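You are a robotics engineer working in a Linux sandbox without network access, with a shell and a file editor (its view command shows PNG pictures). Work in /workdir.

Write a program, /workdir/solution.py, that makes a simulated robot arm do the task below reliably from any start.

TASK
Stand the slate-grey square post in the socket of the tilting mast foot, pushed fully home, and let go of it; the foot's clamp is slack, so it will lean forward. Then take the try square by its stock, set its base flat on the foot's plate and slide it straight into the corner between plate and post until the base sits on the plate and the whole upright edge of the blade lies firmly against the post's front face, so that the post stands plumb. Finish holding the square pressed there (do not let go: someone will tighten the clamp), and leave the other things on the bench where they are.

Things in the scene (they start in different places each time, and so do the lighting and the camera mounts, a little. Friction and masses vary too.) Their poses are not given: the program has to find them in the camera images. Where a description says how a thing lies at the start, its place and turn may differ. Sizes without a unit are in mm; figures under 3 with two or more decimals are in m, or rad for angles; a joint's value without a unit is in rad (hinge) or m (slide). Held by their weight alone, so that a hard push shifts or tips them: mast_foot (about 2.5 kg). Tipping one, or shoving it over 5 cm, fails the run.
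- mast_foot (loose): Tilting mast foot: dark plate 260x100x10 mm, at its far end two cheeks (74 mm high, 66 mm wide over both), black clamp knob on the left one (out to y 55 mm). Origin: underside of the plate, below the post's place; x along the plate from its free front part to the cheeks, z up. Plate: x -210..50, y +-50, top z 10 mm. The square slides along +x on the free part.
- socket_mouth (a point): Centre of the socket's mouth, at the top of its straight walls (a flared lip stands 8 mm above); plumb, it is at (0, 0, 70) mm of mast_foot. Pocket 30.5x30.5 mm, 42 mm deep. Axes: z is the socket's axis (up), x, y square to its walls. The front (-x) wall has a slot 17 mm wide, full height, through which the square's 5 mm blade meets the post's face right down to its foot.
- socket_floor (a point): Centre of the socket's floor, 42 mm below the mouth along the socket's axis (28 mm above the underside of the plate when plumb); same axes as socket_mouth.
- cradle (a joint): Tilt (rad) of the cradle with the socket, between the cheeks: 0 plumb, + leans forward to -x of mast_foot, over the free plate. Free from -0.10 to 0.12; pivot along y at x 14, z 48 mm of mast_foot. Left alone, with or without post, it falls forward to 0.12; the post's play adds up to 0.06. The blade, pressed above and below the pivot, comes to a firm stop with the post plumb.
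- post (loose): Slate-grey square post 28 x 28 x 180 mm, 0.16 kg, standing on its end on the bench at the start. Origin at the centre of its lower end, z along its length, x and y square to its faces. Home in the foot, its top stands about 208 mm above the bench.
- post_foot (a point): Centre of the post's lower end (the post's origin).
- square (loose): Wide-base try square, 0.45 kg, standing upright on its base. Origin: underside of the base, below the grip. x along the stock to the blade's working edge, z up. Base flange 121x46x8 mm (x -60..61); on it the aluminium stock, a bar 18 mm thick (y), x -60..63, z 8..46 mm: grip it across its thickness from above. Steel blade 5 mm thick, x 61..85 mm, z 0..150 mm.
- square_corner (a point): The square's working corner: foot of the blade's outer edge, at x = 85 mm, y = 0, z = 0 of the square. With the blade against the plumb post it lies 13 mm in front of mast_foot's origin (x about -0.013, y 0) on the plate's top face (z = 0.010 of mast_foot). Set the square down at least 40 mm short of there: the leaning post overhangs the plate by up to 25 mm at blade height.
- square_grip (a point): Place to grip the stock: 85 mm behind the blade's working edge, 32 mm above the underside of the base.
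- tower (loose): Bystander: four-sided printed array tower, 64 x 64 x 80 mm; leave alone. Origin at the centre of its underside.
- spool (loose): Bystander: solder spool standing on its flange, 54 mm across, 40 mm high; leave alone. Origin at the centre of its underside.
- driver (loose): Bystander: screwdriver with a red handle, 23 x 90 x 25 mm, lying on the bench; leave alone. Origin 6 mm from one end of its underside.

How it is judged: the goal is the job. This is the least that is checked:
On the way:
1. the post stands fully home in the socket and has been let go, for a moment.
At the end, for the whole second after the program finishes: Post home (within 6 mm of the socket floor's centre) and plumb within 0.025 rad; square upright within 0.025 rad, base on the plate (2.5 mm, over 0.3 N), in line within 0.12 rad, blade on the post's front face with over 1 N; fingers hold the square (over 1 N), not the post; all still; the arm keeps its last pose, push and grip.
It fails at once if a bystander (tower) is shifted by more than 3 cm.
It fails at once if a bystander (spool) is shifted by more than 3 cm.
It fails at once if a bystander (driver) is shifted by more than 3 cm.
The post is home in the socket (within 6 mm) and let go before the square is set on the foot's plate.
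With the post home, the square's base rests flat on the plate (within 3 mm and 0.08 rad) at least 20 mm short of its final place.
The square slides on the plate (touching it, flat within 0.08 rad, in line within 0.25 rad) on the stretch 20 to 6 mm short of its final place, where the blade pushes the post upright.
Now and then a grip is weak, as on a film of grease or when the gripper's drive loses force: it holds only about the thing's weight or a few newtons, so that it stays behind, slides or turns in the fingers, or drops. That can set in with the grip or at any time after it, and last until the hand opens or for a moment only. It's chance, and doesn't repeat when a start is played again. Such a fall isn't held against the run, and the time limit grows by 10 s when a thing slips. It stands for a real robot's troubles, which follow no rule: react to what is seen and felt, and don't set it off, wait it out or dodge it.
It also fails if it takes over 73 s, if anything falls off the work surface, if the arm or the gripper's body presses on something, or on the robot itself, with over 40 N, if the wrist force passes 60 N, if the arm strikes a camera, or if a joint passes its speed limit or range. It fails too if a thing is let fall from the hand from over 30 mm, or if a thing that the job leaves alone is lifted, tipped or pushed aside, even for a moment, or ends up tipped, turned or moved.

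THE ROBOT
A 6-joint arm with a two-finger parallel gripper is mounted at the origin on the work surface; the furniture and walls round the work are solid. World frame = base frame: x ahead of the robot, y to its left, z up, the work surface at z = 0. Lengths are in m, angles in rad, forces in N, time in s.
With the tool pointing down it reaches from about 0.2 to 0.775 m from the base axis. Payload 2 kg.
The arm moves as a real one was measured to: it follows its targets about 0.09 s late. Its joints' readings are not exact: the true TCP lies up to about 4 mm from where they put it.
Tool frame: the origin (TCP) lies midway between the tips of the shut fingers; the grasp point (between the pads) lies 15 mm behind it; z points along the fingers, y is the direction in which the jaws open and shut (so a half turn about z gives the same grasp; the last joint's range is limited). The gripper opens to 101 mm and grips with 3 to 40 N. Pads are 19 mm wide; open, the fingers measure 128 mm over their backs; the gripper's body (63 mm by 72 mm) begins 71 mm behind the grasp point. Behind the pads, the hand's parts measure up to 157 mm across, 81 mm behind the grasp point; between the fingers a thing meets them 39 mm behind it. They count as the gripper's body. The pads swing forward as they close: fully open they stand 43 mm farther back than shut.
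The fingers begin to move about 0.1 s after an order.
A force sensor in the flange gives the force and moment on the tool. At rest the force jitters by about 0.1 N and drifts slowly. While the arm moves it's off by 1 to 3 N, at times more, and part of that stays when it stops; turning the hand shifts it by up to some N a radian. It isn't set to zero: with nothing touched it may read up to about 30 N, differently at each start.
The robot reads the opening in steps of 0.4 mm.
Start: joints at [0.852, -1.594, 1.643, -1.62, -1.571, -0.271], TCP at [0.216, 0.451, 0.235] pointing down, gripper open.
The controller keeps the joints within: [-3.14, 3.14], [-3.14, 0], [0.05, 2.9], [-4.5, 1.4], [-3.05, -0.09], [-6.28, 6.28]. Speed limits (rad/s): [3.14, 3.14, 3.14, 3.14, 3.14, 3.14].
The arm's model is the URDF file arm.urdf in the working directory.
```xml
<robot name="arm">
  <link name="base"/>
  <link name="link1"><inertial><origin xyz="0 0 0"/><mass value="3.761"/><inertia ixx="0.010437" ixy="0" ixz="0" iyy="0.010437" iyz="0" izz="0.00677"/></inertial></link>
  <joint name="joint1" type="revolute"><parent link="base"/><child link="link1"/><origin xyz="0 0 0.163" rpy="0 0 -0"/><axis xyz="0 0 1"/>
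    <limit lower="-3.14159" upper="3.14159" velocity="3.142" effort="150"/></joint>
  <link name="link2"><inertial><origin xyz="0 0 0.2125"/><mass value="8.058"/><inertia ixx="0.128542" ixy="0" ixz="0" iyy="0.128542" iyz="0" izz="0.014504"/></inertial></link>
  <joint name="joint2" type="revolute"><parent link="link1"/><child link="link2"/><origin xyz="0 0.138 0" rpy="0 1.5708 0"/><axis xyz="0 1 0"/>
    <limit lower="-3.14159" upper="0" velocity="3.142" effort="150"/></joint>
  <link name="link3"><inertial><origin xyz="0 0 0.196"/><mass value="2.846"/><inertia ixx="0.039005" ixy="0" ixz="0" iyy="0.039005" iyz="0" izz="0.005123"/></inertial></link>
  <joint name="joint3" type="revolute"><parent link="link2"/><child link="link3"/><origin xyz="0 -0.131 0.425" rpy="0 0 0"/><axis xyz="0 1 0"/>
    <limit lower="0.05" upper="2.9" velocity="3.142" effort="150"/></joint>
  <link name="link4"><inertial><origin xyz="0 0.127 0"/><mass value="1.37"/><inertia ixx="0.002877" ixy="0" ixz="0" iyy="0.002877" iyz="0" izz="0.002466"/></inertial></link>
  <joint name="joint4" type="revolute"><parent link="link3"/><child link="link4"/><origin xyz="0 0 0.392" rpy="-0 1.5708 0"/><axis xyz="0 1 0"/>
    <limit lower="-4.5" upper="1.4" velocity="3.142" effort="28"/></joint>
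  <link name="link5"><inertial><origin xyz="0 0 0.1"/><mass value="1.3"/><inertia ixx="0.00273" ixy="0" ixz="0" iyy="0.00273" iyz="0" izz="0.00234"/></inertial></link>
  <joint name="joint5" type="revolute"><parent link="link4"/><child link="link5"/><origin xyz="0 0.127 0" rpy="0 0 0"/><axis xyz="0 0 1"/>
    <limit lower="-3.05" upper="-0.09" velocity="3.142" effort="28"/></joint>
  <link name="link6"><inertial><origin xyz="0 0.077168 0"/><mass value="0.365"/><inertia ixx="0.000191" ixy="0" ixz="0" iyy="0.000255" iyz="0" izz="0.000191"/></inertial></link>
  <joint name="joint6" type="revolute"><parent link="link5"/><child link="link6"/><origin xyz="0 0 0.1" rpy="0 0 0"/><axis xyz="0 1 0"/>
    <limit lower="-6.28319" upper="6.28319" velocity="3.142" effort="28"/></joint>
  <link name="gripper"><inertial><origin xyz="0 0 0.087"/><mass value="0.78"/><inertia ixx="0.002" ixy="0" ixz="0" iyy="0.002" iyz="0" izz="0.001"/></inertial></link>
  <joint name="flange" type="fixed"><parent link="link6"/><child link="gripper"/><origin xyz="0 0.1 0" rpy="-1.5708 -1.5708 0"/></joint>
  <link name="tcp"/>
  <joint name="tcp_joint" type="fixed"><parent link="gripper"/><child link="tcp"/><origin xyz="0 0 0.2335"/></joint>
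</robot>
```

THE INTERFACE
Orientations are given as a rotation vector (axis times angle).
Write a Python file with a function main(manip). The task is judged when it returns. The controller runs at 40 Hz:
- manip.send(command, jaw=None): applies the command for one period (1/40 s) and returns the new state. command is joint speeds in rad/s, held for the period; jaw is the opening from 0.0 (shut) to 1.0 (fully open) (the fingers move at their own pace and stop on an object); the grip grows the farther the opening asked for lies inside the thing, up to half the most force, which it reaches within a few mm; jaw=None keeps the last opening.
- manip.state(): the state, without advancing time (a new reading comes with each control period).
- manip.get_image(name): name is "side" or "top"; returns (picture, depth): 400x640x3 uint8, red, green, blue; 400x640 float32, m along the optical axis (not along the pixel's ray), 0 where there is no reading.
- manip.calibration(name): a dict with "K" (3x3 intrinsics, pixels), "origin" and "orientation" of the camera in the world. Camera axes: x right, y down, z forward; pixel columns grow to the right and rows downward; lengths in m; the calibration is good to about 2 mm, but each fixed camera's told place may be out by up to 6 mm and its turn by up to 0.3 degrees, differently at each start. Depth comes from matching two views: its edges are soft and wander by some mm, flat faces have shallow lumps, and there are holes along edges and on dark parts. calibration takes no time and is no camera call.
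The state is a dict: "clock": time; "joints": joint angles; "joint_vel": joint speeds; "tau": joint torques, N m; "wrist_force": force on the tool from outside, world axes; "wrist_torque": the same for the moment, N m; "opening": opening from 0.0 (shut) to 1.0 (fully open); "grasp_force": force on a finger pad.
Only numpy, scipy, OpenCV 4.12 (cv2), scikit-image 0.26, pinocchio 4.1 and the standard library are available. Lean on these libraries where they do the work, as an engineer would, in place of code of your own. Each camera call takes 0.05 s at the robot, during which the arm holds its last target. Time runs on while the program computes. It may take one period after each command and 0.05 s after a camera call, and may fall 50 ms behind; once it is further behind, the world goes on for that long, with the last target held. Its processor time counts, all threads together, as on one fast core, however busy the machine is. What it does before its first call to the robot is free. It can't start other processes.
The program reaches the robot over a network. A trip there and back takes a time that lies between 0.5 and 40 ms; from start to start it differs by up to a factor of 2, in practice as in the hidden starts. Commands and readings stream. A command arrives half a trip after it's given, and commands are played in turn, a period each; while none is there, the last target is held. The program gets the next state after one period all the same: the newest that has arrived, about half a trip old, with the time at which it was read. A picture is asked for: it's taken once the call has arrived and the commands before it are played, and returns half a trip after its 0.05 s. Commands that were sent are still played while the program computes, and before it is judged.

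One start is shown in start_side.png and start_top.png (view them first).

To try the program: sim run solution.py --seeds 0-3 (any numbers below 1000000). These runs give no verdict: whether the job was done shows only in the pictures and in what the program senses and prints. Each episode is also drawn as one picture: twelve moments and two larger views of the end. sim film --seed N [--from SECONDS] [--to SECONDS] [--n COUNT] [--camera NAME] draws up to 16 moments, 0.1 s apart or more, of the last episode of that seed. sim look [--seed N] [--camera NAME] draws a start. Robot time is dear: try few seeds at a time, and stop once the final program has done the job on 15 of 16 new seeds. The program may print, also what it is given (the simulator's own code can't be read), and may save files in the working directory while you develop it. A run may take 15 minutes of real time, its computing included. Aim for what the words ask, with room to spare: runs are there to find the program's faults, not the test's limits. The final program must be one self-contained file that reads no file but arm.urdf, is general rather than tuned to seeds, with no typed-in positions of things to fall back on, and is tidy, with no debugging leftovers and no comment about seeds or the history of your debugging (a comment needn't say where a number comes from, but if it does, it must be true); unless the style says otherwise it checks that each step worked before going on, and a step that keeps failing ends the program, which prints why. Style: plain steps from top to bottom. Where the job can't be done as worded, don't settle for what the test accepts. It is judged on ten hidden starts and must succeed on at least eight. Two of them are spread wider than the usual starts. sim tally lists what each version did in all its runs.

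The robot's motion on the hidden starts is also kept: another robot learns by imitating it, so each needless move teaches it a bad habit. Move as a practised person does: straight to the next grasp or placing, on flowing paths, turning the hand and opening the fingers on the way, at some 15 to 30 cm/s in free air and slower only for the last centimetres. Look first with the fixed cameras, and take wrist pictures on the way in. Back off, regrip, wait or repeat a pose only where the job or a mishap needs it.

View /workdir/start_side.png

View /workdir/start_top.png

```bash
cd /workdir; ls -la; cat arm.urdf | head -5; sim --help; nproc; which python python3; python3 -c "import matplotlib"
```

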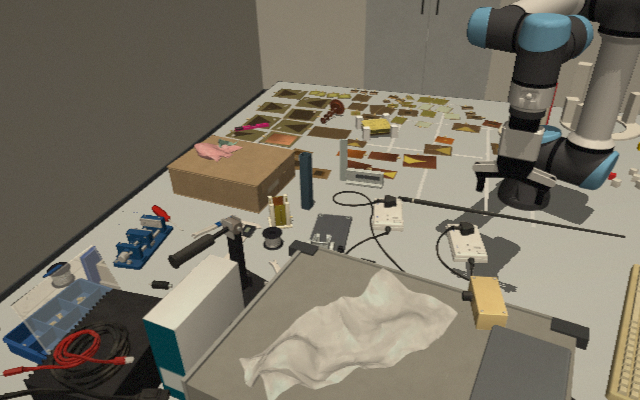

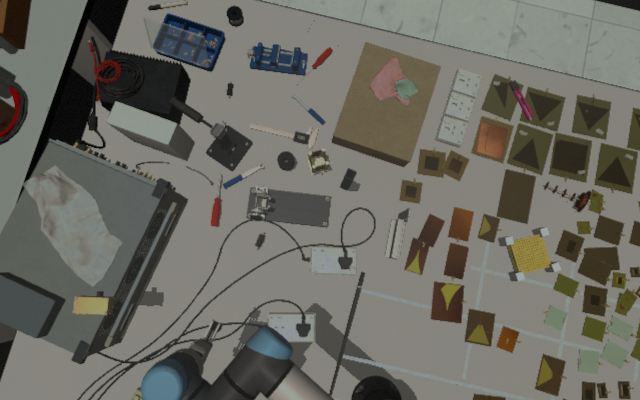

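```text
total 776
drwxr-xr-x  3 agent agent   4096 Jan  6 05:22 .
drwxr-xr-x 23 root  root    4096 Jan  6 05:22 ..
-rw-r--r--  1 agent agent   2854 Jan  1  1970 arm.urdf
drwxr-xr-x  2 agent agent   4096 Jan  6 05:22 pics
-rw-r--r--  1 agent agent 418403 Jan  1  1970 start_side.png
-rw-r--r--  1 agent agent 356227 Jan  1  1970 start_top.png
<robot name="arm">
  <link name="base"/>
  <link name="link1"><inertial><origin xyz="0 0 0"/><mass value="3.761"/><inertia ixx="0.010437" ixy="0" ixz="0" iyy="0.010437" iyz="0" izz="0.00677"/></inertial></link>
  <joint name="joint1" type="revolute"><parent link="base"/><child link="link1"/><origin xyz="0 0 0.163" rpy="0 0 -0"/><axis xyz="0 0 1"/>
    <limit lower="-3.14159" upper="3.14159" velocity="3.142" effort="150"/></joint>
usage: sim [-h] {run,look,film,tally} ...

positional arguments:
  {run,look,film,tally}

options:
  -h, --help            show this help message and exit
4
/bin/python
/bin/python3
Traceback (most recent call last):
  File "<string>", line 1, in <module>
    import matplotlib
ModuleNotFoundError: No module named 'matplotlib'
```

```bash
cd /workdir; for c in run look film tally; do sim $c --help; done; mkdir -p data; cat > cap.py <<'E'
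import numpy as np, time, pickle, os
def main(manip):
    d={'state':manip.state()}
    for n in ('top','side'):
        d[n]=[manip.get_image(n) for _ in range(3)]
        d[n+'_cal']=manip.calibration(n)
    print(d['state'],d['top_cal'],d['side_cal'], manip.state()['clock'])
    k=len(os.listdir('data'))
    pickle.dump(d,open('data/c%d_%d.pkl'%(k,int(time.time()*1000)%100000),'wb'))
E
sim run cap.py --seeds 0-0; ls data pics
```

```text
usage: sim run [-h] [--seeds SEEDS] [--film] program

positional arguments:
  program

options:
  -h, --help     show this help message and exit
  --seeds SEEDS
  --film
usage: sim look [-h] [--seed SEED] [--camera CAMERA]

options:
  -h, --help       show this help message and exit
  --seed SEED
  --camera CAMERA
usage: sim film [-h] [--seed SEED] [--from START] [--to STOP] [--n N]
                [--camera CAMERA]

options:
  -h, --help       show this help message and exit
  --seed SEED
  --from START
  --to STOP
  --n N
  --camera CAMERA
usage: sim tally [-h] [program]

positional arguments:
  program

options:
  -h, --help  show this help message and exit
seed 0: ran (1.61 s)
  peaks (forces smoothed over 0.04 s; joint_speed as a share of its limit): {'wrist_N': 0.02, 'joint_speed': 0.0}
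  printed:
    {'clock': 0.0, 'joints': array([ 0.851688, -1.5939  ,  1.643412, -1.6203  , -1.5708  , -0.27132 ]), 'joint_vel': array([ 3.74931912e-04, -4.44943778e-04, -1.20375941e-03, -1.36375610e-04,
           -9.95480791e-04, -3.31166883e-06]), 'tau': array([ 3.75425973e-02, -2.14287269e+01, -2.24879740e+01, -2.43592088e+00,
           -9.67740810e-03,  1.82987975e-02]), 'wrist_force': array([ 2.62487166,  4.66867293, -7.79602049]), 'wrist_torque': array([ 0.11145643, -0.14859939, -0.05019752]), 'grasp_force': 0.0, 'opening': 1.0003174603174603} {'K': array([[437.99992851,   0.        , 311.20108322],
           [  0.        , 437.99992851, 198.80688209],
           [  0.        ,   0.        ,   1.        ]]), 'origin': array([0.42474559, 0.20464284, 1.37196771]), 'orientation': array([-2.15041545,  2.14444497, -0.15712735])} {'K': array([[478.89572166,   0.        , 324.04800435],
           [  0.        , 478.89572166, 204.42884808],
           [  0.        ,   0.        ,   1.        ]]), 'origin': array([0.51632241, 1.29299045, 0.78568083]), 'orientation': array([-0.07641941,  2.7189979 , -1.49061541])} 0.3083
1 run
data:
c0_46631.pkl

pics:
```

```bash
cd /workdir; rm data/*; sed -i 's/    print(d.*/    print(len(os.listdir("data")))/' cap.py; for s in 0 1 2 3 4 5 6 7 8 9 10 11; do sim run cap.py --seeds $s-$s >/dev/null; mv data/c*.pkl data/s$s.pkl; done; ls data pics
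cat > v.py <<'E'
import pickle,cv2,numpy as np
for cam in('top','side'):
  for g in range(2):
    ims=[pickle.load(open(f'data/s{s}.pkl','rb'))[cam][0][0][:,:,::-1] for s in range(6*g,6*g+6)]
    cv2.imwrite(f'pics/{cam}{g}.png',np.vstack([np.hstack(ims[i:i+2]) for i in(0,2,4)]))
for s in range(12):
    d=pickle.load(open(f'data/s{s}.pkl','rb'));print(s,d['top_cal']['origin'],d['side_cal']['origin'],d['state']['joints'])
E
python v.py
```

View /workdir/pics/top0.png

View /workdir/pics/top1.png

View /workdir/pics/side0.png

```text
data:
s0.pkl
s1.pkl
s10.pkl
s11.pkl
s2.pkl
s3.pkl
s4.pkl
s5.pkl
s6.pkl
s7.pkl
s8.pkl
s9.pkl

pics:
0 [0.42474559 0.20464284 1.37196771] [0.51632241 1.29299045 0.78568083] [ 0.851688 -1.5939    1.643412 -1.6203   -1.5708   -0.27132 ]
1 [0.42452182 0.19395225 1.36748396] [0.53390471 1.29798206 0.8088834 ] [ 0.8517   -1.5939    1.6434   -1.620312 -1.5708   -0.271296]
2 [0.41079374 0.18642768 1.39635293] [0.53898379 1.29292941 0.80397047] [ 0.851712 -1.5939    1.643412 -1.6203   -1.570812 -0.271284]
3 [0.42604405 0.18600156 1.39126984] [0.5159364  1.29047268 0.80066698] [ 0.8517   -1.5939    1.6434   -1.6203   -1.570788 -0.271296]
4 [0.42671189 0.19215897 1.3640817 ] [0.52292184 1.29925245 0.80944549] [ 0.8517   -1.5939    1.6434   -1.620288 -1.5708   -0.271296]
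5 [0.40113101 0.1923435  1.3940899 ] [0.54486054 1.28778806 0.79476362] [ 0.851712 -1.5939    1.6434   -1.620312 -1.570788 -0.271308]
6 [0.40891107 0.17361985 1.39498804] [0.51917028 1.28792994 0.80990037] [ 0.851688 -1.593912  1.6434   -1.6203   -1.570812 -0.271284]
7 [0.42584179 0.20287786 1.36420513] [0.51812211 1.27397466 0.77993817] [ 0.8517   -1.5939    1.6434   -1.620312 -1.5708   -0.271308]
8 [0.40000267 0.19879681 1.38594605] [0.54482128 1.30109123 0.80267805] [ 0.8517   -1.5939    1.643388 -1.620288 -1.570788 -0.271284]
9 [0.39873238 0.18755354 1.39133602] [0.5350976  1.27325551 0.79260217] [ 0.851712 -1.593912  1.643424 -1.620276 -1.570812 -0.271296]
10 [0.41374281 0.18862033 1.39784925] [0.53093127 1.31324136 0.7855292 ] [ 0.8517   -1.593888  1.6434   -1.620288 -1.570788 -0.271308]
11 [0.40204901 0.19086564 1.36541485] [0.52158691 1.29030003 0.79072701] [ 0.851712 -1.5939    1.643388 -1.620324 -1.570788 -0.271284]
```

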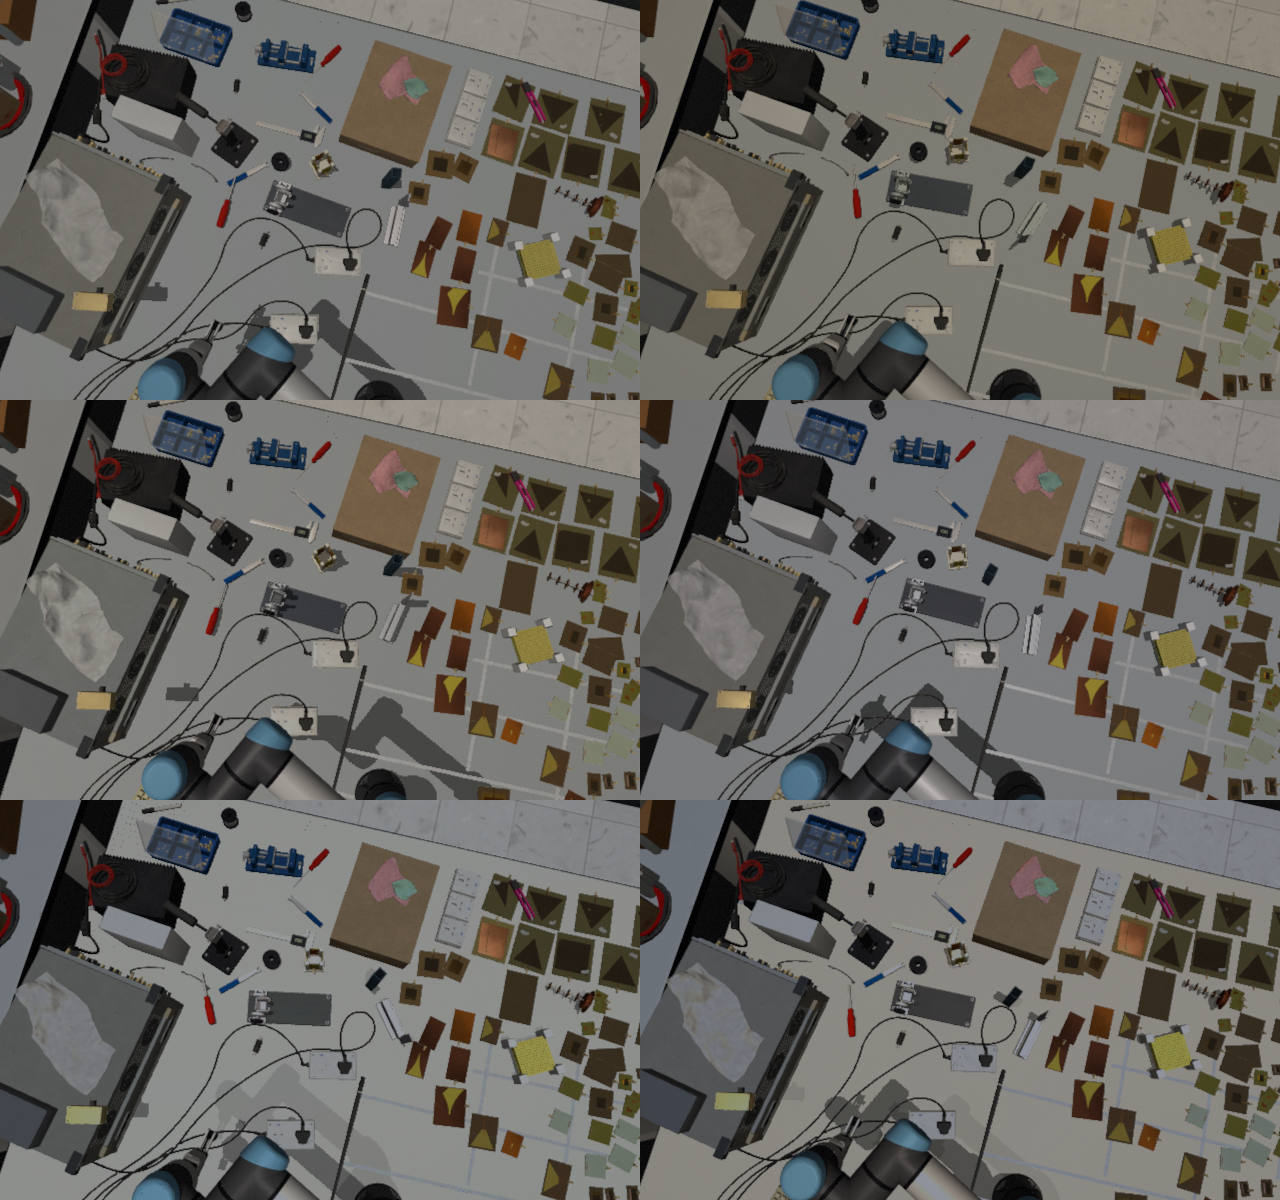

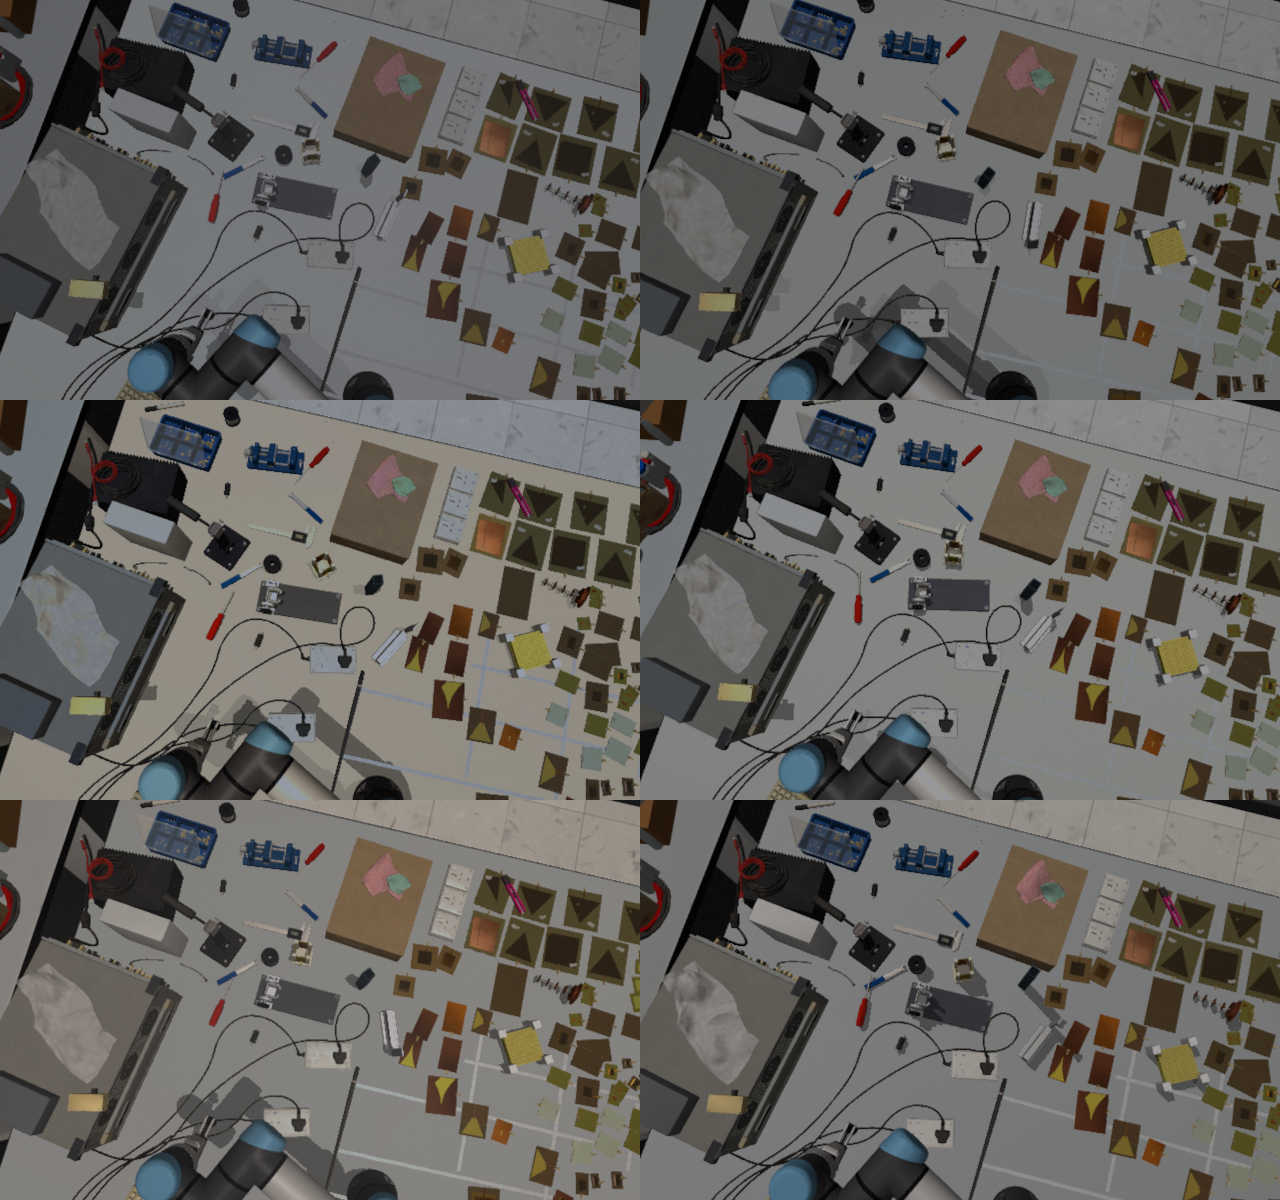

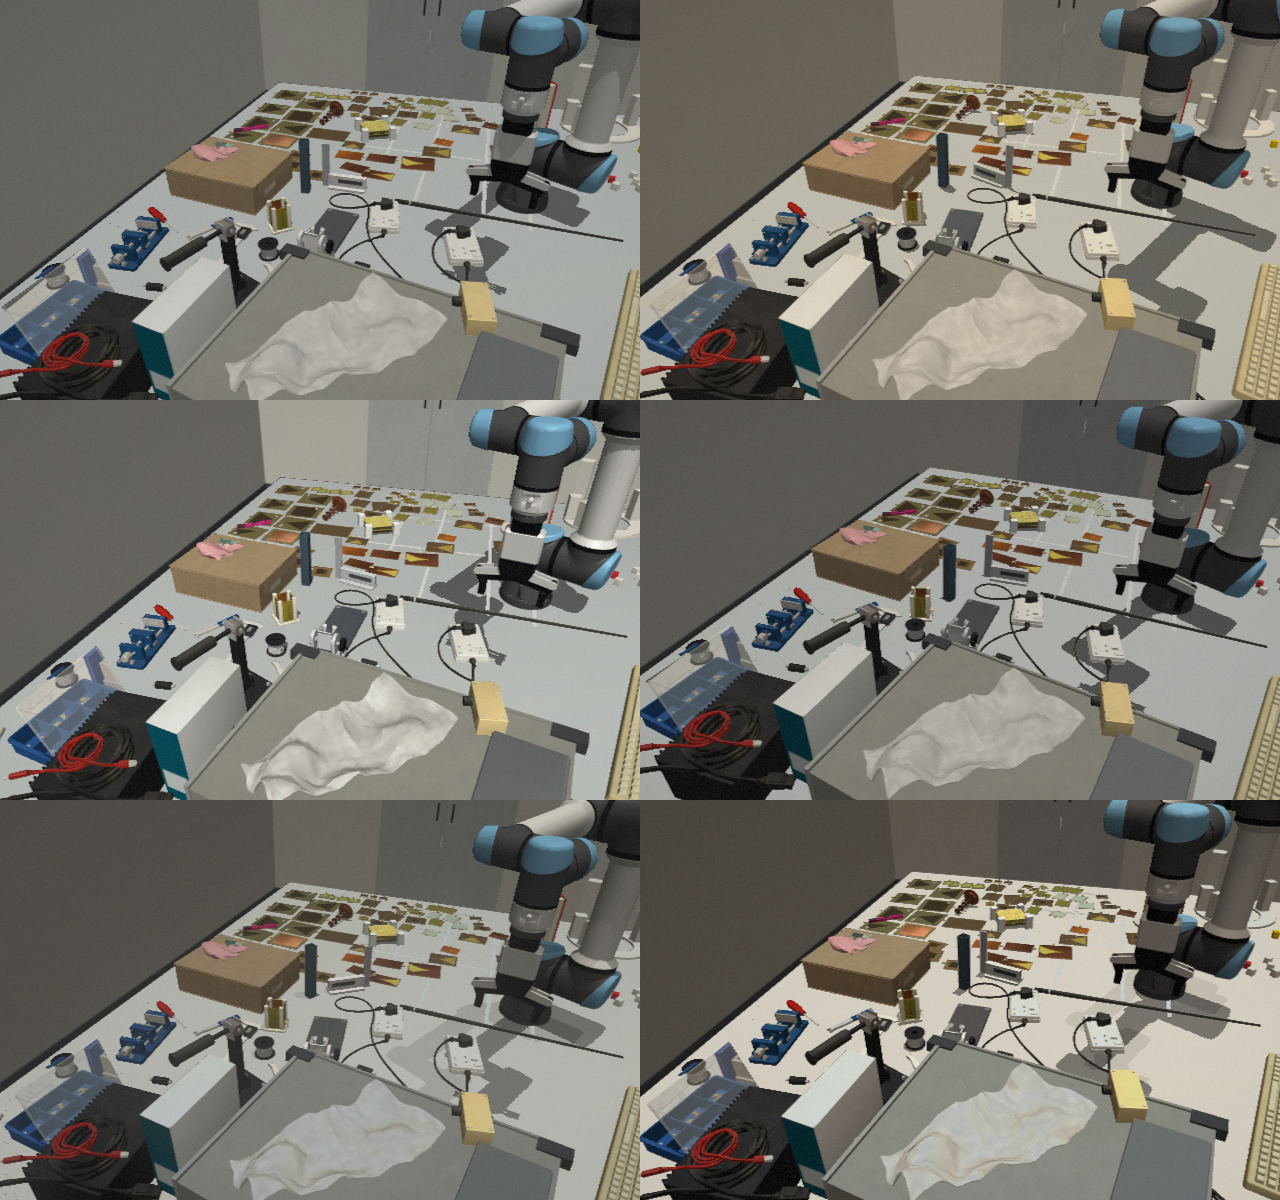

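```bash
cd /workdir; cat > v2.py <<'E'
import pickle,cv2,numpy as np,sys
from scipy.spatial.transform import Rotation as Rot
def cloud(dep,c):
    v,u=np.mgrid[:400,:640];K=c['K']
    p=np.stack([(u-K[0,2])/K[0,0]*dep,(v-K[1,2])/K[1,1]*dep,dep],-1)
    return p@Rot.from_rotvec(c['orientation']).as_matrix().T+c['origin']
if __name__=='__main__':
  for cam,(x0,x1,y0,y1),f in(('top',(235,435,140,265),4),('side',(250,410,125,270),5)):
    rows=[]
    for s in (0,4,8):
        d=pickle.load(open(f'data/s{s}.pkl','rb'))
        im,dep=d[cam][0];P=cloud(dep,d[cam+'_cal'])
        h=cv2.applyColorMap(np.clip((P[...,2]+.01)/.2*255,0,255).astype(np.uint8),cv2.COLORMAP_TURBO);h[dep==0]=0
        im=np.clip(im*1.5,0,255).astype(np.uint8)
        rows.append(np.hstack([cv2.resize(a[y0:y1,x0:x1],None,fx=f,fy=f,interpolation=cv2.INTER_NEAREST) for a in(im[:,:,::-1],h)]))
    cv2.imwrite(f'pics/z{cam}.png',np.vstack(rows))
E
python v2.py
```

View /workdir/pics/ztop.png

View /workdir/pics/zside.png

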